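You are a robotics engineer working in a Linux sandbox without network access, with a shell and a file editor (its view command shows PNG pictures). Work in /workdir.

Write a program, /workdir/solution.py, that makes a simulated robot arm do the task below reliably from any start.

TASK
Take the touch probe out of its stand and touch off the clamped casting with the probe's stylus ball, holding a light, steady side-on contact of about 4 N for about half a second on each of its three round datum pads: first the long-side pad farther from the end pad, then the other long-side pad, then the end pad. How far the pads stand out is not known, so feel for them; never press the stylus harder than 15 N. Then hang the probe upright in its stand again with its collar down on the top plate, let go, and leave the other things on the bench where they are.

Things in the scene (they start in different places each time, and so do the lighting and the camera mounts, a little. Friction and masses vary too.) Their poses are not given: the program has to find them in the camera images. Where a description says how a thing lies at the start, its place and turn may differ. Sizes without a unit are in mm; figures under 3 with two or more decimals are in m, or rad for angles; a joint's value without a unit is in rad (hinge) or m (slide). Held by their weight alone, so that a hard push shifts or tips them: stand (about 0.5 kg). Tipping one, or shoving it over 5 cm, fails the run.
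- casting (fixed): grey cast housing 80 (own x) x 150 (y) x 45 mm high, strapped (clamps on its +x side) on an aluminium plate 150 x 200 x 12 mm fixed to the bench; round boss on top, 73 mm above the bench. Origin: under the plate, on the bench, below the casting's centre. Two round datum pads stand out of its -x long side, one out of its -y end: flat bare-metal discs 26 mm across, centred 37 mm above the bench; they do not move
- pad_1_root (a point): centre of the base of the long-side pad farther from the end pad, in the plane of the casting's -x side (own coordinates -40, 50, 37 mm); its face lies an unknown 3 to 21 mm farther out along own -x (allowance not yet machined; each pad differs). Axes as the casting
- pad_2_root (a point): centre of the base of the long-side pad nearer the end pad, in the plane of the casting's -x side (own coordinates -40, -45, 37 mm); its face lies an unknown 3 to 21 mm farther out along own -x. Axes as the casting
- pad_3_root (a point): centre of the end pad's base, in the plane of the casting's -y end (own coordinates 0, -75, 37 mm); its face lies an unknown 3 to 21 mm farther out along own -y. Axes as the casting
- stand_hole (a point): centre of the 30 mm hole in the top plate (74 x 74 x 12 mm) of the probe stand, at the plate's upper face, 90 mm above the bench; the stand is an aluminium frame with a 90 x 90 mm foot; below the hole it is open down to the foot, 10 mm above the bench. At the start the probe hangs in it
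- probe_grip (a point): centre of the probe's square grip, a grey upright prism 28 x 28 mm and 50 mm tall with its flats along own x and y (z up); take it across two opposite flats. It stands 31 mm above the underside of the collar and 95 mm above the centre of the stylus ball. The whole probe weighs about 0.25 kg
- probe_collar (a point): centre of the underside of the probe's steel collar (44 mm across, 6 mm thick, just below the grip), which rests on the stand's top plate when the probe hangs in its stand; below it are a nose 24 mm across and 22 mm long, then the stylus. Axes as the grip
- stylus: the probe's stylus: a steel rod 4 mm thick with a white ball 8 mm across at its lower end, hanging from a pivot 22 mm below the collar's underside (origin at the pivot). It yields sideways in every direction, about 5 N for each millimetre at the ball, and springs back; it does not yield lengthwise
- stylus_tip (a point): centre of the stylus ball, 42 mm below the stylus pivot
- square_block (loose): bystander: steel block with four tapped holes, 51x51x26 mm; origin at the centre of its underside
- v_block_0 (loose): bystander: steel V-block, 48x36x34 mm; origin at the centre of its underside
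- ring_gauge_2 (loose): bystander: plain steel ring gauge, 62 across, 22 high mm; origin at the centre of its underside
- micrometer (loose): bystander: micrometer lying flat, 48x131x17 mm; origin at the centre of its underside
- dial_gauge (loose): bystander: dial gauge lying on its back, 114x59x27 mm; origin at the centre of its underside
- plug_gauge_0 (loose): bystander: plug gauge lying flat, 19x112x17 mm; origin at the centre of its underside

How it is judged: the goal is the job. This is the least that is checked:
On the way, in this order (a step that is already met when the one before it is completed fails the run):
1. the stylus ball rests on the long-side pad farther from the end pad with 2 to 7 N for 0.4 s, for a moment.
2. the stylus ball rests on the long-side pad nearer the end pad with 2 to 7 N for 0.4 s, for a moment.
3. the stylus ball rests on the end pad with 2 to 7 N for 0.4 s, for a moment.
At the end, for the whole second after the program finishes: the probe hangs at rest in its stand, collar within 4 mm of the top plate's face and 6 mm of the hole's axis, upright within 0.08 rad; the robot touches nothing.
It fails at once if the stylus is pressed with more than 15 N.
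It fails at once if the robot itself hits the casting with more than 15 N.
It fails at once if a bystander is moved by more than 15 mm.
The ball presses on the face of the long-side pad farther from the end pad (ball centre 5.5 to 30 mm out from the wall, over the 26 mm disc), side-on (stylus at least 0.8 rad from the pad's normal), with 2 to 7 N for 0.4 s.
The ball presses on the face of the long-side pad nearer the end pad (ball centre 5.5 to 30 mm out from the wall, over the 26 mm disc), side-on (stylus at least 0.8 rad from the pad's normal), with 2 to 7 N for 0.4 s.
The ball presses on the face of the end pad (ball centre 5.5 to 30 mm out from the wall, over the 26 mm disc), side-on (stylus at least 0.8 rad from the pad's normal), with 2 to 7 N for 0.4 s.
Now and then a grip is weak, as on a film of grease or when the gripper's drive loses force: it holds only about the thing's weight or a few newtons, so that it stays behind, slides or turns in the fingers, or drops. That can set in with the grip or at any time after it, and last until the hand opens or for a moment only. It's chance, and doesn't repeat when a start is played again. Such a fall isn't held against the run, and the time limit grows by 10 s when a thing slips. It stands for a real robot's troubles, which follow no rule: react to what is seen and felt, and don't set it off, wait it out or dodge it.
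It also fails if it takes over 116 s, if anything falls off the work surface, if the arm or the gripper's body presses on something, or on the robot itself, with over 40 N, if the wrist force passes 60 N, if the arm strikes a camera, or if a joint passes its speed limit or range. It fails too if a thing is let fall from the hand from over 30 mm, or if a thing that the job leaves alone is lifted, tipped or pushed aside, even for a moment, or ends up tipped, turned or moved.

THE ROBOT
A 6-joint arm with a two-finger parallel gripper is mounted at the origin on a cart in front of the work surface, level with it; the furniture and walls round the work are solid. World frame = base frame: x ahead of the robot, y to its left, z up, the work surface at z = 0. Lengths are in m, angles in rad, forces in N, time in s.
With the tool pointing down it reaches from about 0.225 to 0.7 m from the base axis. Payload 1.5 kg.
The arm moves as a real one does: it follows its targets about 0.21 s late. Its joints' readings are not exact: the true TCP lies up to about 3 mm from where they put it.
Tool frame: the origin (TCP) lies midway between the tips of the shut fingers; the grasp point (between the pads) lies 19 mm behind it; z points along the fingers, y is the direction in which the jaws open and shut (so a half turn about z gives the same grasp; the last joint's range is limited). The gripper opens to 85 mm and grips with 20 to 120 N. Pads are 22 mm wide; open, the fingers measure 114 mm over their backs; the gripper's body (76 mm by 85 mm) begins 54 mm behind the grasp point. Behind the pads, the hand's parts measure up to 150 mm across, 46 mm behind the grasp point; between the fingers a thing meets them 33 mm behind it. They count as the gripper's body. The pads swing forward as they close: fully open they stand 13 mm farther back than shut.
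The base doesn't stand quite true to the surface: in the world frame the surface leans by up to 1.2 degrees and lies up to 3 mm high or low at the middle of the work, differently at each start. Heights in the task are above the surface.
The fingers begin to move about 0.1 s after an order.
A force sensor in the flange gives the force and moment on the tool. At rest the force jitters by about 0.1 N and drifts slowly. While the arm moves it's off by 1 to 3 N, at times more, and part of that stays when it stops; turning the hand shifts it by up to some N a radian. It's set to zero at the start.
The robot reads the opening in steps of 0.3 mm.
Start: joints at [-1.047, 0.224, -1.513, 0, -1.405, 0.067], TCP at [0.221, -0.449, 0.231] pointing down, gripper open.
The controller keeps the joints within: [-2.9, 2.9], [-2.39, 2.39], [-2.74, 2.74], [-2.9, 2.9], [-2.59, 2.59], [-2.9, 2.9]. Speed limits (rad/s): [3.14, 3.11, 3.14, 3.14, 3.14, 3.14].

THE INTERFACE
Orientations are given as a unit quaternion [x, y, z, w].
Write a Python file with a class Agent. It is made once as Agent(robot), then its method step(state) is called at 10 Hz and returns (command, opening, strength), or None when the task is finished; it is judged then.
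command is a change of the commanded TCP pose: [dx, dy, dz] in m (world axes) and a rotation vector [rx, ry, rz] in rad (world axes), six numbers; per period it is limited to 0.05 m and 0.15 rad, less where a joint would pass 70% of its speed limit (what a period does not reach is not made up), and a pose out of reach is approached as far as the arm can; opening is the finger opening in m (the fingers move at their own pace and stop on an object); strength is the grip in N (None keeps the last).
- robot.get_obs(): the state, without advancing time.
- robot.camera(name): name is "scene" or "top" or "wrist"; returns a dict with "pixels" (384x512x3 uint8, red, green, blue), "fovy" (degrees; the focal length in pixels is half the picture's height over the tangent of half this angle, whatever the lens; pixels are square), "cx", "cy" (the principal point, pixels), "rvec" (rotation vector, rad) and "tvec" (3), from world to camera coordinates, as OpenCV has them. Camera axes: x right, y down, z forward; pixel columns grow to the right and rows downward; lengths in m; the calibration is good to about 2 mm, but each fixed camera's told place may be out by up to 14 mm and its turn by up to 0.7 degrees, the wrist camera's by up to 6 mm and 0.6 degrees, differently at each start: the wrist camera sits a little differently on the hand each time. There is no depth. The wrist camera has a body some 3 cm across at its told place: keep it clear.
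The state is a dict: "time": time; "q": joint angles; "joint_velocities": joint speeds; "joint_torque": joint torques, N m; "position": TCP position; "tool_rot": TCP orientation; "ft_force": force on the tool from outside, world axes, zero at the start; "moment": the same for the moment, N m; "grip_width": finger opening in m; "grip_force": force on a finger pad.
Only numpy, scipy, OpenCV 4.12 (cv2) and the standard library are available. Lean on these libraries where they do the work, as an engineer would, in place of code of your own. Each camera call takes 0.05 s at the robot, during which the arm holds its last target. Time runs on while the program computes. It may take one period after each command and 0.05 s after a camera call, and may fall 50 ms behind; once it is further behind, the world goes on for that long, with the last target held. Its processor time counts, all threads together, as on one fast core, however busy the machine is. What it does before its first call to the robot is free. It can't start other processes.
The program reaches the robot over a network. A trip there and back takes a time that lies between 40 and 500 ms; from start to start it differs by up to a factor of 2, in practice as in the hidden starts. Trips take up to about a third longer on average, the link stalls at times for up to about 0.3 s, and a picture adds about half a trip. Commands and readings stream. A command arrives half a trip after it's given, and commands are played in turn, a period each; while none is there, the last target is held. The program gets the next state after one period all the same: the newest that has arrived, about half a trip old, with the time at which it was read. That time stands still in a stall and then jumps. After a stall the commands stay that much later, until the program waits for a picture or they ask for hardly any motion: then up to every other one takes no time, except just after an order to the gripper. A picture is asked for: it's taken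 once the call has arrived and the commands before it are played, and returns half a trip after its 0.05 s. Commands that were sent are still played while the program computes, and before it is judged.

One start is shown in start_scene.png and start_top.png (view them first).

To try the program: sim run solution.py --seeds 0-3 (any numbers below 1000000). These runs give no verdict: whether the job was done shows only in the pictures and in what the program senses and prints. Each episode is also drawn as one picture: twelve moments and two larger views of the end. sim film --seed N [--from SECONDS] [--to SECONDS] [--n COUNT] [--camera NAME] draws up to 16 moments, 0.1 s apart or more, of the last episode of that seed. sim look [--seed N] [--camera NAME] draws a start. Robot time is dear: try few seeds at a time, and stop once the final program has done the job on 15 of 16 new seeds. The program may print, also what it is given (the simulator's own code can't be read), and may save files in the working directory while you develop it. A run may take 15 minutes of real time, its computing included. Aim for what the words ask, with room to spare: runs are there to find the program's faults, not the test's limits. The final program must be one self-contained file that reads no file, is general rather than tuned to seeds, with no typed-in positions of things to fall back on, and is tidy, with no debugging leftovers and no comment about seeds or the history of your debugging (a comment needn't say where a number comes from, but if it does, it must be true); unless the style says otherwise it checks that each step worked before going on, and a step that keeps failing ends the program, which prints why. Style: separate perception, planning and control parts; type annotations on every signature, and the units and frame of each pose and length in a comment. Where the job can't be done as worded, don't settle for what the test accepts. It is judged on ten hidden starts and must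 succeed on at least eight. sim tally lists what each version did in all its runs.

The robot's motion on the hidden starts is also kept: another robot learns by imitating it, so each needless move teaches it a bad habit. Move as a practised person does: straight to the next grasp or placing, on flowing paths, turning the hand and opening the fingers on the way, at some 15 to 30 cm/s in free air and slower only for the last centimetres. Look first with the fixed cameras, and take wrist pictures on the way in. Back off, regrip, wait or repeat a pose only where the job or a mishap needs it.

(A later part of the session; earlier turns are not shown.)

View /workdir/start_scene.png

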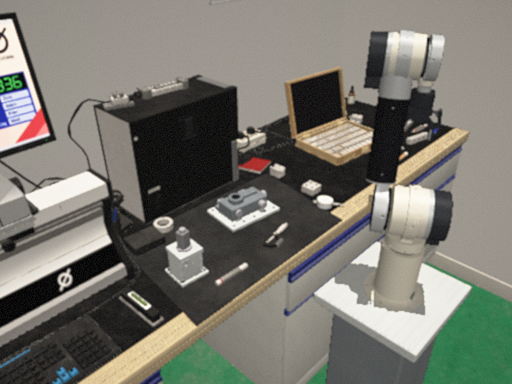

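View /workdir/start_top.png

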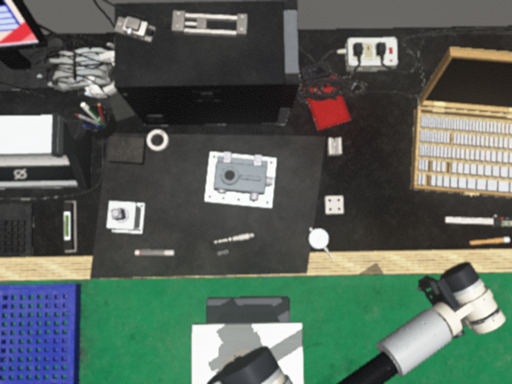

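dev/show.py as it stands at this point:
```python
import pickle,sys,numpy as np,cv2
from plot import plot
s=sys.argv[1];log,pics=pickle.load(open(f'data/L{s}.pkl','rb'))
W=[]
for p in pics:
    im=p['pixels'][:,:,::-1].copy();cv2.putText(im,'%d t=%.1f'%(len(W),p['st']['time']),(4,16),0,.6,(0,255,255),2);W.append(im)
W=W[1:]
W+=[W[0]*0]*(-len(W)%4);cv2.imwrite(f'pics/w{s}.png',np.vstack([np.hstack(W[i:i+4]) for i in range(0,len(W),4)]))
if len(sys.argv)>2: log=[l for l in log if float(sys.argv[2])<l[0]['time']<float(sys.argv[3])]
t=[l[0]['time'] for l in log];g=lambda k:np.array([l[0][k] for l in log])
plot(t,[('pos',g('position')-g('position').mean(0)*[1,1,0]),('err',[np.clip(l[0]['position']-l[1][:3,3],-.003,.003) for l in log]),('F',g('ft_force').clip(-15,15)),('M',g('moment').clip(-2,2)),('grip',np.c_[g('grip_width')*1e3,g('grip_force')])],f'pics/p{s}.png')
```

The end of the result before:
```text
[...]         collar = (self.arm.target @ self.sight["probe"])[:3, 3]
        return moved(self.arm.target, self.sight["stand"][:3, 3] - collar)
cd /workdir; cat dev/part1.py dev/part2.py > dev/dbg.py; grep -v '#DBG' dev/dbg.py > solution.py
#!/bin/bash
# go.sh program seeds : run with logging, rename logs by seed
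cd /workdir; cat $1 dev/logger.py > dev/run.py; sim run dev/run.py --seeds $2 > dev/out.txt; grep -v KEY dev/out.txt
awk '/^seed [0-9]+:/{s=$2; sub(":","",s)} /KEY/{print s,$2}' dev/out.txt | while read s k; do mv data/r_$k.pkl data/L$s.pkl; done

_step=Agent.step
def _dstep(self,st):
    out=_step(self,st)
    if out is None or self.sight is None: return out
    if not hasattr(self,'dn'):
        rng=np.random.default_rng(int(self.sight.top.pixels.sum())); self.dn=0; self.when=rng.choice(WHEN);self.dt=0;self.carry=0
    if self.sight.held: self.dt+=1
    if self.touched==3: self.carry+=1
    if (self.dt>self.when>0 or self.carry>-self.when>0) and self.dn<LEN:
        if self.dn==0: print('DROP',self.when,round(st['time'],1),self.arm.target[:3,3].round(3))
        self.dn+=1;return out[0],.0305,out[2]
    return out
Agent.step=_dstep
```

```bash
cd /workdir && sed -n 305,386p dev/part1.py; cat dev/logger.py dev/t5.py dev/t6.py; sim tally | tail -40
```

```bash
cd /workdir && python3 dev/show.py 20 && python3 - <<'E'
import pickle,numpy as np
log,pics=pickle.load(open('data/L20.pkl','rb'))
for s,t,tag,o in log:
    f=np.linalg.norm(s['ft_force'])
    if f>8: print(round(s['time'],1),tag,np.round(s['position'],4),np.round(t[:3,3] if t.shape==(4,4) else t,4),np.round(s['ft_force'],1),round(s['grip_width'],4),round(s['grip_force']))
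E
```

```text
    peaks = (inner >= slopes[:, :-2]) & (inner > slopes[:, 2:]) & (inner > FAINT_EDGE)
    merit = peaks * np.minimum(inner, CLEAR_EDGE) * (1 - 0.5 * np.abs(offsets[1:-1]) / reach)
    best, rows = merit.argmax(1) + 1, np.arange(len(pixels))
    before, top, after = (slopes[rows, best + k] for k in (-1, 0, 1))
    vertex = 0.25 * (before - after) / np.minimum(before - 2 * top + after, -1e-6)
    return offsets[best] + np.clip(vertex, -0.25, 0.25), peaks.any(1)


def best_shift(view: View, outline: Trace, reach: float, step: float = 1.5) -> tuple[Array, float]:
    """Shift (px, within reach) that lays an outline best on the edges, and its score (0 to 1)."""
    if len(outline.pixels) < 8:
        return np.zeros(2), 0.0
    ticks = step * np.arange(-round(reach / step), round(reach / step) + 1)
    shifts = np.stack(np.meshgrid(ticks, ticks), -1).reshape(-1, 2)
    slopes = view.slope(outline.pixels[:, None] + shifts, outline.normals)
    scores = np.clip(slopes / CLEAR_EDGE, 0, 1).sum(0) / max(len(slopes), 30)
    return shifts[scores.argmax()], float(scores.max())


# Map of the bench within the arm's reach (m, world frame).
MAP_CORNER, MAP_CELL, MAP_SIZE = np.array([0.22, -0.56]), 0.004, (150, 280)
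MAP_Y, MAP_X = MAP_CORNER[::-1, None, None] + MAP_CELL * np.indices(MAP_SIZE[::-1])


def find_slab(metal: Array, size: tuple[float, float], yaws: Array) -> tuple[Array, float]:
    """Centre (m, world xy) and yaw (rad) of the likeliest lone rectangle (size in m) on a map."""
    band = 0.012                        # m, allowance either side of the rim
    half = int((np.hypot(*size) / 2 + 2 * band) / MAP_CELL)
    y, x = np.mgrid[-half:half + 1, -half:half + 1] * MAP_CELL
    best = (np.zeros(2), 0.0, -1.0)
    for yaw in yaws:
        outside = np.maximum(np.abs(x * np.cos(yaw) + y * np.sin(yaw)) - size[0] / 2,
                             np.abs(y * np.cos(yaw) - x * np.sin(yaw)) - size[1] / 2)
        rim, moat = (outside < 0) & (outside > -2 * band), (outside > 0) & (outside < band)
        template = (rim / rim.sum() - moat / moat.sum()).astype(np.float32)
        _, score, _, cell = cv2.minMaxLoc(cv2.filter2D(metal, -1, template))
        if score > best[2]:
            best = (MAP_CORNER + MAP_CELL * np.array(cell), float(yaw), score)
    return best[:2]


def metal_in(view: View) -> Array:
    """How much (0 to 1) each pixel looks like bare metal."""
    darkest, brightest = (f(view.pixels, axis=2).astype(np.float32) for f in (np.min, np.max))
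    return np.clip((darkest - 75) / 40, 0, 1) * (brightest - darkest < 0.2 * brightest)


def footprint(frame: Array, size_x: float, size_y: float) -> Array:
    """Map that is true within a rectangle (m) about a pose (m, world frame)."""
    corners = (apply(frame, box(size_x, size_y, 0, 0)[:4])[:, :2] - MAP_CORNER) / MAP_CELL
    cells = np.zeros(MAP_SIZE[::-1], np.uint8)
    return cv2.fillConvexPoly(cells, np.round(corners).astype(np.int32), 1) > 0


def survey(view: View) -> tuple[Array, Array]:
    """Rough poses (m, world frame) of the casting and the stand from the top camera."""
    metal, to_camera = metal_in(view), np.linalg.inv(view.camera)

    def polish(name: str, guesses: list[Array], reach: float) -> Array:
        """The guess that fits the edges best, shifted by up to reach (px)."""
        fits = [best_shift(view, trace(view, {name: (to_camera @ g, MODELS[name])}, [name], 2.0),
                           reach, 0.7) for g in guesses]
        k = int(np.argmax([score for _, score in fits]))
        if fits[k][1] < 0.5:
            raise Failure(f"the top camera does not show the {name}")
        scale = (to_camera @ guesses[k])[2, 3] / view.focal     # m per px
        return moved(guesses[k], view.camera[:3, :2] @ fits[k][0] * scale * [1, 1, 0])

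    centre, yaw = find_slab(view.overhead(metal, 0.012), (0.150, 0.200), np.arange(0, np.pi, 0.1))
    casting = polish("casting", [pose((*centre, 0), UP * (yaw + turn + half_turn))
                                 for turn in (-0.05, -0.025, 0, 0.025, 0.05)
                                 for half_turn in (0, -np.pi)], 2.0)
    rest = view.overhead(metal, 0.05) * ~footprint(casting, 0.17, 0.22)
    centre, yaw = find_slab(rest, (0.092, 0.092), np.arange(0, np.pi / 2, 0.13))
    stand = polish("stand", [pose((*centre, STAND_HEIGHT), UP * (yaw + turn))
                             for turn in np.arange(-0.2, 0.21, 0.04)], 3.5)
    return casting, stand


class Tracker:
    """Joint Kalman estimate, from wrist pictures, of the camera's mounting and the things' poses.


import pickle as _pk, traceback as _tb, time as _tm
_Agent=Agent
class _Robot:
    def __init__(s,r): s.r=r;s.pics=[]
    def get_obs(s): return s.r.get_obs()
    def camera(s,n):
        c=s.r.camera(n);s.pics.append(dict(c,name=n,st=s.r.get_obs()));return c
class Agent:
    def __init__(s,robot):
        s.r=_Robot(robot);s.a=_Agent(s.r);s.log=[];s.n=0
    def save(s):
        key=int(abs(s.r.pics[0]['tvec'][1])*1e6);_pk.dump((s.log,s.r.pics),open(f'/workdir/data/r_{key}.pkl','wb'));return key
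    def step(s,st):
        try: out=s.a.step(st)
        except Exception:
            print(_tb.format_exc());out=None
        arm=getattr(s.a,'arm',s.a)
        g=getattr(s.a,'script',None) or s.a.g;tag=[]
        while g is not None and hasattr(g,'gi_code'): tag.append(g.gi_code.co_name);g=g.gi_yieldfrom
        s.log.append((st,arm.target.copy(),getattr(s.a,'tag','/'.join(tag)),out))
        if len(s.log)==1: print('KEY',s.save())
        if out is None or len(s.log)%10==0: s.save()
        return out
import pickle,numpy as np,sys
np.set_printoptions(suppress=True,precision=2,linewidth=200)
log,pics=pickle.load(open(f'data/L{sys.argv[1]}.pkl','rb'))
for s,T,tag,o in log:
    if float(sys.argv[2])<s['time']<float(sys.argv[3]):print('%.2f'%s['time'],tag[4:],T[:3,3]*1e3,s['position']*1e3,round(s['grip_width']*1e3,1),round(s['grip_force'],1),s['ft_force'],s['moment']/.256)
import pickle,numpy as np,sys
def presses(sd):
    log,pics=pickle.load(open(f'data/L{sd}.pkl','rb'));out=[];cur=[]
    for i,l in enumerate(log):
        if l[2].endswith('press'):cur.append(i)
        elif cur:out.append(cur);cur=[]
    for I in out:
        n=log[I[-1]][1][:3,3]-log[I[0]][1][:3,3];n/=np.linalg.norm(n);p0=log[I[0]][1][:3,3]
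        J=list(range(I[0],min(I[-1]+12,len(log))))
        M=np.array([np.cross([0,0,1],n)@log[i][0]['moment']/.256 for i in J]);M-=np.median(M[:8])
        F=np.array([-n@log[i][0]['ft_force'] for i in J])
        yield n,np.array([log[i][0]['time'] for i in J]),np.array([(log[i][1][:3,3]-p0)@n*1e3 for i in J]),np.array([(log[i][0]['position']-p0)@n*1e3 for i in J]),M,F,len(I)
if __name__=='__main__':
  np.set_printoptions(suppress=True,precision=2,linewidth=250,formatter={'float':'{:5.2f}'.format})
  for sd in sys.argv[1:]:
    for n,t,c,p,f,F,_ in presses(sd):
        if f.max()<.4: continue
        k=np.argmax(f>.4);s=slice(k-3,k+30);print(sd,n,t[k]);print(' c',c[s]-p[k]);print(' p',p[s]-p[k]);print(' f',f[s])
version 1, dev/cap.py: 8 runs, on seeds 0-7; peak wrist force 0 N, highest fall 0 mm, largest shift of a thing to be left alone 0 mm
version 2, dev/ex1.py: 2 runs, on seeds 0-1; peak wrist force 1 N, highest fall 0 mm, largest shift of a thing to be left alone 0 mm
version 3, dev/run.py: 2 runs, on seeds 2-3; peak wrist force 62 N, highest fall 0 mm, largest shift of a thing to be left alone 0 mm
version 4, dev/run.py: 4 runs, on seeds 4-7; peak wrist force 13 N, highest fall 0 mm, largest shift of a thing to be left alone 0 mm
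version 5, dev/run.py: 4 runs, on seeds 8-11; peak wrist force 29 N, highest fall 0 mm, largest shift of a thing to be left alone 0 mm
version 6, dev/run.py: 2 runs, on seeds 0-1; peak wrist force 16 N, highest fall 96 mm, largest shift of a thing to be left alone 4 mm
version 7, dev/run.py: 4 runs, on seeds 12-15; peak wrist force 22 N, highest fall 87 mm, largest shift of a thing to be left alone 30 mm
version 8, dev/run.py: 4 runs, on seeds 16-19; peak wrist force 16 N, highest fall 25 mm, largest shift of a thing to be left alone 0 mm
version 9, dev/run.py: 2 runs, on seeds 20-21; peak wrist force 59 N, highest fall 67 mm, largest shift of a thing to be left alone 28 mm
The program as it stands hasn't run.
```

```text
6.1 job/carry_on/touch_pads/move/follow [0.4492 0.254  0.1013] [0.4488 0.2539 0.1123] [-1.3  0.5 14.1] 0.0271 99
6.2 job/carry_on/touch_pads/move/follow [0.4492 0.254  0.1013] [0.4488 0.2539 0.1239] [-1.4  0.3 13.9] 0.0271 99
6.3 job/carry_on/touch_pads/move/follow [0.4492 0.254  0.1013] [0.4488 0.2539 0.1393] [-1.2  0.5 13.9] 0.0271 99
6.4 job/carry_on/touch_pads/move/follow [0.4492 0.254  0.1013] [0.4488 0.2539 0.1547] [-1.2  0.3 14. ] 0.0271 99
6.4 job/carry_on/touch_pads/move/follow [0.4492 0.254  0.1013] [0.4488 0.2539 0.1701] [-1.2  0.3 14. ] 0.0271 99
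22.8 job/carry_on/take_from_bench/travel/follow [0.4033 0.0217 0.1573] [0.4089 0.0169 0.1554] [-2.6 -7.3 -2. ] 0.085 0
23.1 job/carry_on/take_from_bench/travel/follow [0.4106 0.0171 0.1594] [0.4144 0.0129 0.1575] [-1.5 -7.2 -3.4] 0.085 0
23.2 job/carry_on/take_from_bench/travel/follow [0.4122 0.016  0.16  ] [0.4152 0.0122 0.1579] [-1.7 -7.5 -3.5] 0.085 0
23.4 job/carry_on/take_from_bench/travel/follow [0.4139 0.0147 0.1606] [0.4159 0.0117 0.1581] [-2.3 -7.6 -3.6] 0.085 0
23.4 job/carry_on/take_from_bench/travel/follow [0.4152 0.0137 0.1611] [0.4163 0.0114 0.1583] [-1.9 -7.2 -3.7] 0.085 0
23.5 job/carry_on/take_from_bench/travel/follow [0.4161 0.013  0.1614] [0.4164 0.0112 0.1584] [-1.5 -7.7 -3.5] 0.085 0
23.6 job/carry_on/take_from_bench/move/follow [0.417  0.0123 0.1618] [0.4162 0.0102 0.1546] [-1.5 -7.8 -3.5] 0.085 0
23.6 job/carry_on/take_from_bench/move/follow [0.417  0.0123 0.1618] [0.4157 0.0082 0.1471] [-1.5 -7.8 -3.5] 0.085 0
23.8 job/carry_on/take_from_bench/move/follow [0.419  0.0107 0.1625] [0.415  0.0052 0.1359] [-1.1 -7.5 -3.9] 0.085 0
24.0 job/carry_on/take_from_bench/move/follow [0.4178 0.0109 0.1606] [0.4141 0.0011 0.121 ] [-1.  -7.8 -3.5] 0.085 0
24.1 job/carry_on/take_from_bench/move/follow [0.4172 0.011  0.1596] [ 0.4132 -0.0029  0.106 ] [-0.5 -7.7 -3.6] 0.085 0
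24.1 job/carry_on/take_from_bench/move/follow [0.4169 0.011  0.159 ] [ 0.4122 -0.0069  0.0911] [-0.7 -7.9 -3.6] 0.0815 0
24.2 job/carry_on/take_from_bench/move/follow [0.4157 0.0108 0.1561] [ 0.4113 -0.011   0.0761] [-0.  -7.8 -3.2] 0.0645 0
24.4 job/carry_on/take_from_bench/move/follow [0.4149 0.0095 0.15  ] [ 0.4104 -0.015   0.0612] [-0.8 -7.6 -3.2] 0.05 0
24.6 job/carry_on/take_from_bench/move/follow [0.4143 0.0028 0.1269] [ 0.4092 -0.0201  0.0425] [-1.9 -7.5 -2.9] 0.0409 0
24.7 job/carry_on/take_from_bench/move/follow [ 0.4133 -0.0014  0.1113] [ 0.409  -0.0211  0.0388] [-0.2 -7.3 -4. ] 0.0409 0
24.8 job/carry_on/take_from_bench/wait [ 0.4125 -0.005   0.0978] [ 0.409  -0.0211  0.0388] [-0.9 -8.1 -3. ] 0.0409 0
24.8 job/carry_on/take_from_bench/wait [ 0.4116 -0.0083  0.0854] [ 0.409  -0.0211  0.0388] [-0.9 -7.5 -3.1] 0.0409 0
25.0 job/carry_on/take_from_bench/wait [ 0.4076 -0.0143  0.0571] [ 0.409  -0.0211  0.0388] [-1.6 -8.5 -3.9] 0.0409 0
25.6 job/carry_on/take_from_bench/move/follow [ 0.4088 -0.0209  0.039 ] [ 0.4094 -0.0175  0.0361] [-1.  -7.8 -3.6] 0.0409 0
25.7 job/carry_on/take_from_bench/move/follow [ 0.4089 -0.021   0.0389] [ 0.4099 -0.0139  0.0335] [-0.9 -7.7 -3.5] 0.0409 0
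25.8 job/carry_on/take_from_bench/move/follow [ 0.4089 -0.021   0.0388] [ 0.4105 -0.0094  0.03  ] [-0.9 -7.8 -3.4] 0.0409 0
25.9 job/carry_on/take_from_bench/move/follow [ 0.4092 -0.0214  0.0383] [ 0.4111 -0.0054  0.0268] [-0.9 -7.9 -3. ] 0.0409 0
26.0 job/carry_on/take_from_bench/move/follow [ 0.4102 -0.0214  0.0375] [ 0.4117 -0.0018  0.0238] [-0.8 -8.5 -3.1] 0.0409 0
26.1 job/carry_on/take_from_bench/move/follow [ 0.4115 -0.0196  0.0362] [0.4123 0.0012 0.0209] [-1.2 -8.4 -3.2] 0.0409 0
26.2 job/carry_on/take_from_bench/move/follow [ 0.4125 -0.0178  0.0351] [0.4129 0.0041 0.0182] [-1.9 -8.5 -3.3] 0.0409 0
26.4 job/carry_on/take_from_bench/move/follow [ 0.4121 -0.0103  0.0302] [0.4135 0.0069 0.0155] [-0.4 -8.3 -3.2] 0.0409 0
26.4 job/carry_on/take_from_bench/move/follow [ 0.4119 -0.0075  0.0282] [0.414  0.0093 0.0131] [-0.5 -8.3 -3.2] 0.0409 0
26.6 job/carry_on/take_from_bench/move/follow [ 0.4123 -0.0019  0.0237] [0.4144 0.0112 0.0113] [-0.7 -7.7 -3.1] 0.0409 0
26.6 job/carry_on/take_from_bench/move/follow [0.4126 0.0011 0.021 ] [0.4147 0.0125 0.0101] [-0.6 -8.3 -2.9] 0.0409 0
26.7 job/carry_on/take_from_bench/move/follow [0.413  0.0031 0.0191] [0.4148 0.013  0.0096] [-0.5 -9.1 -1.5] 0.0409 1
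26.8 job/carry_on/take_from_bench/move/follow [0.414  0.0068 0.0172] [0.4149 0.0132 0.0093] [ -1.  -10.6   9. ] 0.0409 5
26.9 job/carry_on/take_from_bench/wait [0.4154 0.0102 0.0165] [0.4149 0.0132 0.0093] [ -1.7 -12.9  21.7] 0.0409 11
27.0 job/carry_on/take_from_bench/wait [0.4161 0.0116 0.0162] [0.4149 0.0132 0.0093] [ -2.  -13.8  26.7] 0.0409 13
27.1 job/carry_on/take_from_bench/wait [0.4168 0.0132 0.0159] [0.4149 0.0132 0.0093] [ -2.1 -14.6  32.4] 0.0409 16
27.2 job/carry_on/take_from_bench/wait [0.4174 0.0143 0.0157] [0.4149 0.0132 0.0093] [ -2.3 -15.2  36.2] 0.0409 18
27.3 job/carry_on/take_from_bench/wait [0.4176 0.0147 0.0157] [0.4149 0.0132 0.0093] [ -2.3 -15.3  37.4] 0.0409 18
27.4 job/carry_on/take_from_bench/wait [0.4177 0.0149 0.0156] [0.4149 0.0132 0.0093] [ -2.3 -15.2  37.7] 0.0409 19
27.5 job/carry_on/take_from_bench/wait [0.4177 0.0149 0.0156] [0.4149 0.0132 0.0093] [ -2.4 -15.5  37.9] 0.0409 19
27.6 job/carry_on/take_from_bench/wait [0.4177 0.0149 0.0156] [0.4149 0.0132 0.0093] [ -2.4 -15.3  38.1] 0.0409 19
27.7 job/carry_on/take_from_bench/wait [0.4177 0.0149 0.0156] [0.4149 0.0132 0.0093] [ -2.6 -15.3  38.1] 0.0409 19
27.8 job/carry_on/take_from_bench/wait [0.4177 0.0149 0.0156] [0.4149 0.0132 0.0093] [ -2.6 -15.3  38.1] 0.0409 19
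27.9 job/carry_on/take_from_bench/grip/shut/pause [0.4177 0.0149 0.0156] [0.4149 0.0132 0.0093] [ -2.5 -15.2  38.1] 0.0409 19
28.0 job/carry_on/take_from_bench/grip/shut/pause [0.4177 0.0149 0.0156] [0.4149 0.0132 0.0093] [ -2.7 -15.4  38. ] 0.0409 19
28.1 job/carry_on/take_from_bench/grip/shut/pause [0.4177 0.0149 0.0156] [0.4149 0.0132 0.0093] [ -2.6 -15.3  38. ] 0.0409 19
28.2 job/carry_on/take_from_bench/grip/shut/pause [0.4177 0.0149 0.0156] [0.4149 0.0132 0.0093] [ -2.5 -15.4  38.1] 0.0409 19
28.3 job/carry_on/take_from_bench/move/follow [0.4183 0.015  0.0154] [0.4149 0.0132 0.0133] [13.7 -3.9 19.7] 0.0281 16
28.9 job/carry_on/take_from_bench/move/follow [0.4183 0.0154 0.0153] [0.4149 0.0132 0.0212] [-1.7 -9.7 39.1] 0.026 97
29.0 job/carry_on/take_from_bench/move/follow [0.4183 0.0154 0.0153] [0.4149 0.0132 0.0331] [-1.9 -9.7 39.3] 0.026 97
29.1 job/carry_on/take_from_bench/move/follow [0.4183 0.0154 0.0153] [0.4149 0.0132 0.049 ] [-1.9 -9.5 39.2] 0.026 97
29.2 job/carry_on/take_from_bench/move/follow [0.4184 0.0154 0.0154] [0.4149 0.0132 0.0649] [-0.7 -7.3 31.2] 0.026 97
29.4 job/carry_on/take_from_bench/move/follow [0.4149 0.0137 0.0181] [0.4149 0.0132 0.0967] [-1.3 -7.3 -6.9] 0.026 98
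29.4 job/carry_on/take_from_bench/move/follow [0.4149 0.0137 0.0181] [0.4149 0.0132 0.1126] [-1.3 -7.3 -6.9] 0.026 98
29.6 job/carry_on/take_from_bench/move/follow [0.416  0.013  0.0498] [0.4149 0.0132 0.1285] [-1.2 -8.  -6.7] 0.026 98
29.7 job/carry_on/take_from_bench/move/follow [0.4162 0.0129 0.0596] [0.4149 0.0132 0.1444] [-0.5 -8.  -6.1] 0.026 98
29.8 job/carry_on/take_from_bench/move/follow [0.4152 0.0131 0.0659] [0.4149 0.0132 0.1603] [-0.6 -7.4 -6.8] 0.026 98
29.9 job/carry_on/take_from_bench/move/follow [0.4144 0.0135 0.073 ] [0.4149 0.0132 0.1762] [-1.  -8.  -7.2] 0.026 98
30.0 job/carry_on/take_from_bench/move/follow [0.4127 0.0145 0.0925] [0.4149 0.0132 0.1881] [-0.5 -8.1 -6. ] 0.026 98
30.1 job/carry_on/take_from_bench/move/follow [0.4115 0.0151 0.1072] [0.4149 0.0132 0.196 ] [-0.6 -7.6 -7.2] 0.026 98
30.1 job/carry_on/take_from_bench/move/follow [0.4115 0.0151 0.1098] [0.4149 0.0132 0.2   ] [-0.3 -7.3 -6.1] 0.026 98
30.3 job/carry_on/hang/hang_aslant/travel/follow [0.412  0.0149 0.1388] [0.4152 0.0137 0.2002] [-0.9 -7.2 -6.8] 0.026 98
31.1 job/carry_on/hang/hang_aslant/travel/follow [0.4146 0.0133 0.1994] [0.416  0.0151 0.2008] [-1.4 -7.9 -7. ] 0.026 98
31.2 job/carry_on/hang/hang_aslant/travel/follow [0.4147 0.0133 0.1997] [0.4174 0.0174 0.2018] [-1.6 -7.8 -7.2] 0.026 98
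31.3 job/carry_on/hang/hang_aslant/travel/follow [0.4147 0.0133 0.1998] [0.4192 0.0206 0.2031] [-1.3 -8.1 -7.1] 0.026 98
31.4 job/carry_on/hang/hang_aslant/travel/follow [0.4149 0.0135 0.2002] [0.4214 0.0245 0.2048] [-1.  -8.2 -6.7] 0.026 98
31.5 job/carry_on/hang/hang_aslant/travel/follow [0.4156 0.0144 0.2016] [0.4239 0.0292 0.2066] [-0.5 -8.4 -6.8] 0.026 98
31.6 job/carry_on/hang/hang_aslant/travel/follow [0.4164 0.0154 0.2031] [0.4267 0.0347 0.2086] [-1.1 -7.8 -6. ] 0.026 98
31.7 job/carry_on/hang/hang_aslant/travel/follow [0.4181 0.0181 0.2044] [0.4297 0.0409 0.2108] [-1.  -7.9 -6.1] 0.026 98
31.7 job/carry_on/hang/hang_aslant/travel/follow [0.4191 0.0199 0.205 ] [0.4328 0.0477 0.2131] [-1.8 -7.9 -6.3] 0.026 98
31.9 job/carry_on/hang/hang_aslant/travel/follow [0.4219 0.025  0.2071] [0.436  0.0552 0.2154] [-2.4 -8.2 -6. ] 0.026 98
32.0 job/carry_on/hang/hang_aslant/travel/follow [0.4246 0.0301 0.2091] [0.4392 0.0633 0.2177] [-1.  -7.1 -5.9] 0.026 98
32.1 job/carry_on/hang/hang_aslant/travel/follow [0.4277 0.0361 0.2114] [0.4422 0.072  0.2199] [-2.1 -7.1 -7.4] 0.026 98
32.2 job/carry_on/hang/hang_aslant/travel/follow [0.4301 0.0413 0.2132] [0.4452 0.0811 0.2221] [-2.3 -8.6 -5.4] 0.026 98
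32.3 job/carry_on/hang/hang_aslant/travel/follow [0.4338 0.0493 0.2158] [0.4479 0.0907 0.2242] [-1.4 -7.3 -5.7] 0.026 98
32.4 job/carry_on/hang/hang_aslant/travel/follow [0.4361 0.0549 0.2176] [0.4504 0.1006 0.2261] [-1.8 -7.8 -6.6] 0.026 98
32.5 job/carry_on/hang/hang_aslant/travel/follow [0.4398 0.0643 0.2203] [0.4526 0.1108 0.2279] [-2.5 -6.8 -5.3] 0.026 98
32.6 job/carry_on/hang/hang_aslant/travel/follow [0.4428 0.073  0.2225] [0.4545 0.1213 0.2294] [-1.9 -7.3 -4.6] 0.026 98
32.7 job/carry_on/hang/hang_aslant/travel/follow [0.4459 0.0826 0.2248] [0.456  0.1319 0.2309] [-3.  -6.4 -4.1] 0.026 98
32.8 job/carry_on/hang/hang_aslant/travel/follow [0.4478 0.0895 0.2262] [0.4572 0.1426 0.2321] [-2.7 -6.5 -3.9] 0.026 98
32.9 job/carry_on/hang/hang_aslant/travel/follow [0.4505 0.1003 0.2285] [0.458  0.1533 0.2331] [-2.1 -6.9 -3.6] 0.026 98
32.9 job/carry_on/hang/hang_aslant/travel/follow [0.4518 0.106  0.2295] [0.4585 0.1639 0.2339] [-2.6 -6.8 -4.3] 0.026 98
45.3 job/carry_on/hang/release/wait [0.4465 0.2552 0.1103] [0.4468 0.255  0.1091] [ 0.8 -3.5  9.8] 0.026 99
45.4 job/carry_on/hang/release/wait [0.4465 0.2552 0.1103] [0.4468 0.255  0.1091] [ 0.9 -3.8 11.2] 0.026 99
51.1 job/carry_on/touch_pads/move/follow [0.4493 0.2537 0.1009] [0.4488 0.2535 0.112 ] [ 2.1 -0.5 17.1] 0.0271 99
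51.1 job/carry_on/touch_pads/move/follow [0.4493 0.2536 0.1009] [0.4488 0.2535 0.1237] [ 1.9 -0.4 17.1] 0.0271 99
51.2 job/carry_on/touch_pads/move/follow [0.4493 0.2537 0.1009] [0.4488 0.2535 0.1393] [ 1.9 -0.4 17. ] 0.0271 99
51.3 job/carry_on/touch_pads/move/follow [0.4493 0.2537 0.1009] [0.4488 0.2535 0.1548] [ 2.  -0.4 17. ] 0.0271 99
74.8 job/carry_on/touch_pads/press [ 0.5362 -0.1029  0.1174] [ 0.5362 -0.1024  0.1173] [ 5.2 -5.6 -2.5] 0.0271 98
74.9 job/carry_on/touch_pads/press [ 0.5362 -0.1027  0.1174] [ 0.5362 -0.1024  0.1173] [ 4.9 -6.3 -2.4] 0.0271 99
75.0 job/carry_on/hang/move/follow [ 0.5362 -0.1027  0.1174] [ 0.5362 -0.1039  0.1173] [ 5.  -6.2 -2.3] 0.0271 99
75.0 job/carry_on/hang/move/follow [ 0.5362 -0.1027  0.1174] [ 0.5362 -0.1064  0.1186] [ 5.  -6.2 -2.3] 0.0271 99
75.2 job/carry_on/hang/move/follow [ 0.5362 -0.1025  0.1174] [ 0.5363 -0.1089  0.1239] [ 4.9 -6.8 -2. ] 0.0271 99
75.3 job/carry_on/hang/move/follow [ 0.5362 -0.1025  0.1174] [ 0.5364 -0.1114  0.1331] [ 5.1 -7.  -1.6] 0.0271 99
75.4 job/carry_on/hang/move/follow [ 0.5362 -0.1024  0.1174] [ 0.5364 -0.1124  0.1463] [ 5.1 -6.8 -1.7] 0.0271 99
75.5 job/carry_on/hang/move/follow [ 0.5362 -0.1026  0.1174] [ 0.5364 -0.1124  0.1622] [ 5.  -6.2 -2.1] 0.0271 99
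81.4 job/carry_on/hang/release/wait [0.4483 0.2533 0.1011] [0.4479 0.2532 0.0999] [ 2.  -1.2  8.1] 0.0271 100
```

View /workdir/pics/w20.png

```bash
cd /workdir && cat dev/out.txt | cut -c1-250; ls; sim --help
```

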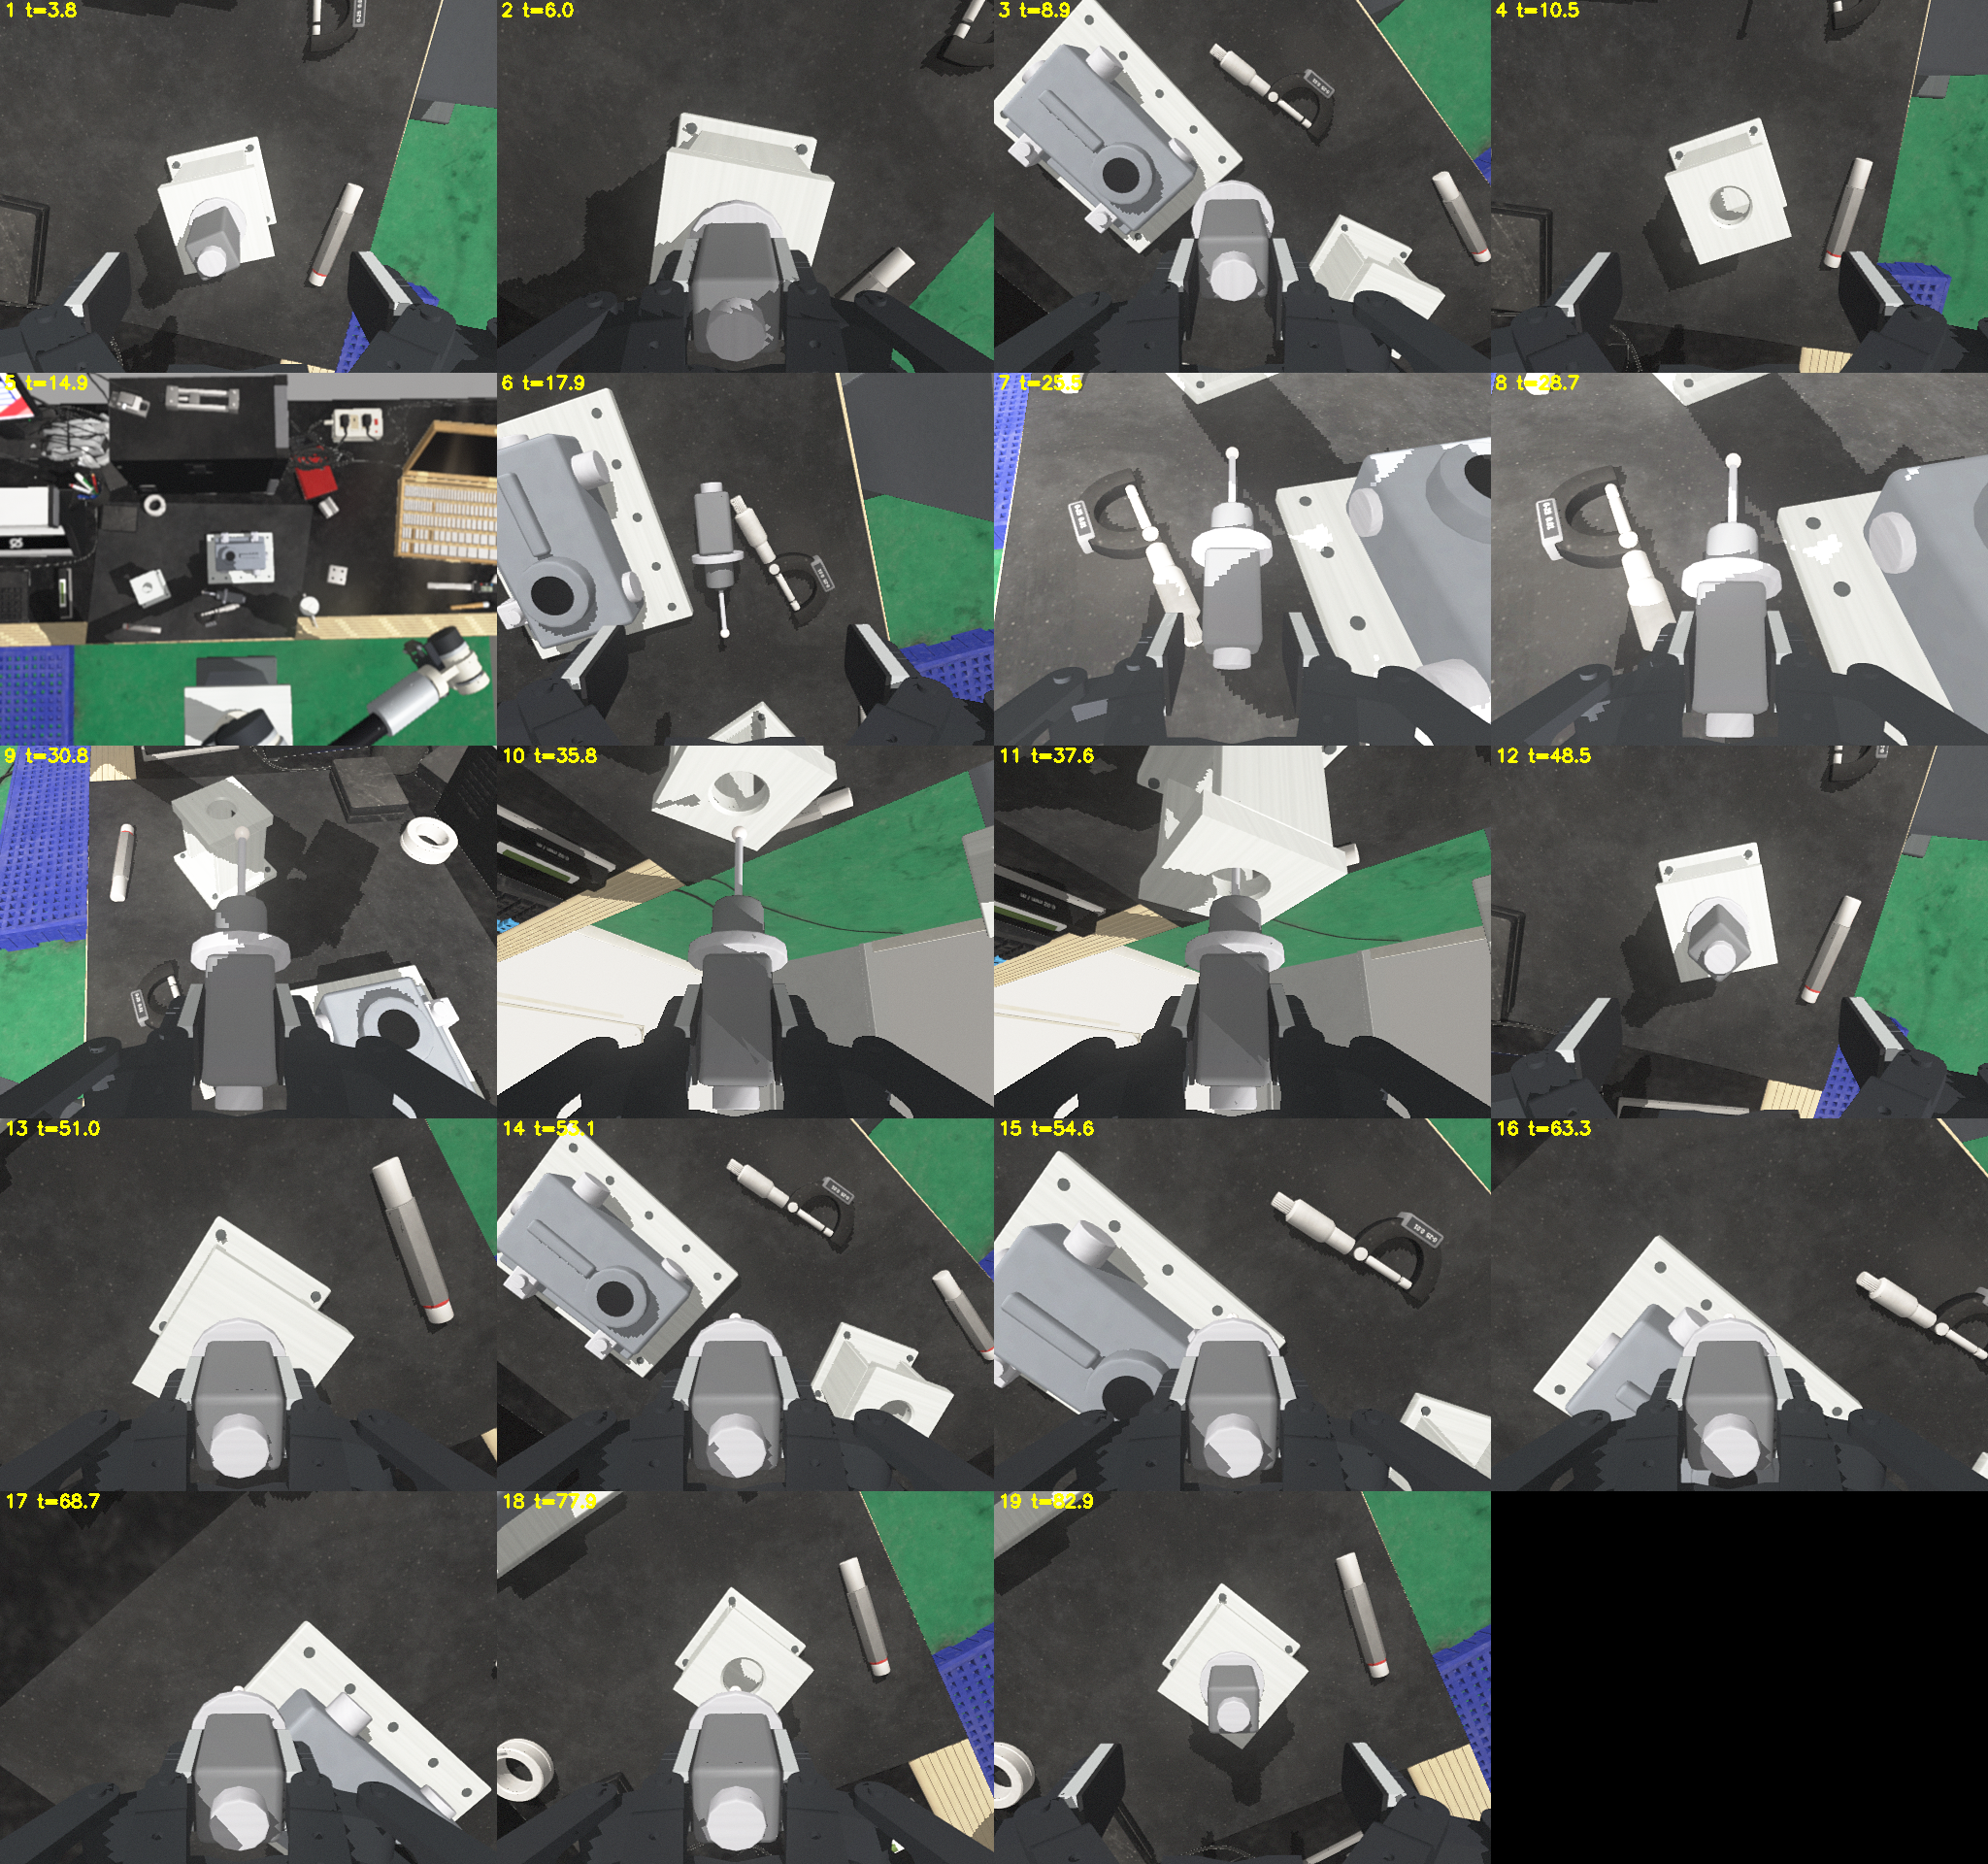

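```text
seed 20: ran (84.35 s, 1.08 s of it while the program computed)
  peaks (forces smoothed over 0.04 s; joint_speed as a share of its limit): {'wrist_N': 46.57, 'joint_speed': 0.39}
  printed:
    KEY 512299
    share 0.94 DROP 22 8.2 [0.463 0.061 0.218]
    8.9 s: the probe has left the fingers.
    fallen 0.943089430894309 [420.5  33.7  18.9] [-0.99  0.03 -0.16]
    grasp [0.007 0.    0.024 0.    2.242 0.   ] -0.62 [-0.48  0.53 -1.93  0.89 -1.15 -2.46]
    near [419.1  35.8  19.5] [-0.99  0.02 -0.14]
    share 0.98 share 0.81 look casting 0.1 [ 1.970e+01 -3.000e-01 -1.550e+01 -7.700e+00 -8.829e+02 -2.600e+00] [537.3 -20.3   0. ]
    side hang [ 0.21  0.85 -1.12  0.64 -1.79  0.78] [448.3 254.   84.3]
    share 0.74 look stand 0.2 [ 1.960e+01 -3.000e-01 -1.580e+01 -8.100e+00 -8.853e+02 -2.700e+00] [448.3 254.   84.3]
    refine True [446.9 254.8  85.2]
    share 0.98 share 0.98 look casting 0.3 [  0.2   0.4 -16.9   4.1  -3.3   0.7] [538.1 -18.3  -2. ]
    share 0.97 look casting 0.1 [  0.2   0.3 -16.9   4.   -4.4   1.1] [536.9 -18.2  -1.9]
    Pad 1 touched off, about 6 mm out from its wall.
    share 0.98 look casting 0.1 [  0.2   0.3 -17.    4.1  -5.3   1.2] [535.5 -18.2  -1.8]
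    Pad 2 touched off, about 16 mm out from its wall.
    share 0.85 look casting 0.1 [  0.3   0.3 -16.9   4.6  -5.9   1.2] [534.1 -18.2  -1.6]
    Pad 3 touched off, about 9 mm out from its wall.
    share 1.0 look stand 0.1 [  0.2   0.3 -17.1   4.8  -5.4   1.2] [448.1 253.   84.3]
    Done: three pads touched off, and the probe hangs in its stand.
seed 21: ran (89.48 s, 1.13 s of it while the program computed)
  peaks (forces smoothed over 0.04 s; joint_speed as a share of its limit): {'wrist_N': 59.27, 'joint_speed': 0.33}
  printed:
    KEY 551217
    share 0.99 7.1 s: the grip has gone weak.
    share 0.99 look stand 7.5 [ -0.5  -0.  -24.3  -0.7 -23.8  -0.3] [513.5 306.8  86.3]
    share 0.82 look casting 0.3 [ -0.7  -0.  -24.2  -0.5 -19.9  -0.4] [617.9   6.8  -3.3]
    DROP 30 10.4 [0.562 0.073 0.129]
    11.3 s: the probe has left the fingers.
    fallen 0.8536585365853658 [457.5 115.7  20.1] [-0.99 -0.   -0.14]
    grasp [0.015 0.    0.034 0.    1.692 0.   ] -0.12 [ 0.41  0.21 -2.21 -0.23 -0.49  0.6 ]
    near [457.5 116.7  21. ] [-0.99  0.01 -0.13]
    share 0.79 share 0.81 look stand 0.4 [   33.4     0.      9.1    -1.7 -1432.9    -1.7] [513.6 307.1  86.4]
    side hang [ 0.01  0.82 -1.58  1.49 -1.46  0.74] [513.6 307.1  86.4]
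    share 0.52 look stand 0.2 [ 3.3300e+01  0.0000e+00  9.1000e+00 -1.4000e+00 -1.4358e+03 -1.0000e+00] [513.6 307.1  86.4]
    refine True [512.  307.7  87.1]
    share 1.0 share 0.91 look casting 0.2 [ -0.   -0.1 -16.7  -3.6 -18.5  -0.2] [618.3   7.1  -3.5]
    share 0.94 look casting 0.1 [  0.   -0.1 -16.8  -4.  -19.6  -0.4] [617.3   7.8  -3.2]
    Pad 1 touched off, about 7 mm out from its wall.
    share 0.87 look casting 0.1 [  0.1  -0.2 -16.7  -4.1 -20.2  -0.4] [616.3   8.2  -3.3]
    Pad 2 touched off, about 16 mm out from its wall.
    share 0.86 look casting 0.3 [ -0.1  -0.2 -16.9  -4.1 -19.6  -0.6] [615.2   8.5  -3.2]
    Pad 3 touched off, about 10 mm out from its wall.
    share 0.99 look stand 0.1 [ -0.   -0.2 -17.   -4.7 -20.3  -0.5] [513.7 306.8  86.4]
    Done: three pads touched off, and the probe hangs in its stand.
seed 20 drawn, picture: /workdir/pics/film_32_20.png
seed 21 drawn, picture: /workdir/pics/film_32_21.png
2 run
data
dev
pics
solution.py
start_scene.png
start_top.png
usage: sim [-h] {run,look,film,tally} ...

positional arguments:
  {run,look,film,tally}

options:
  -h, --help            show this help message and exit
```

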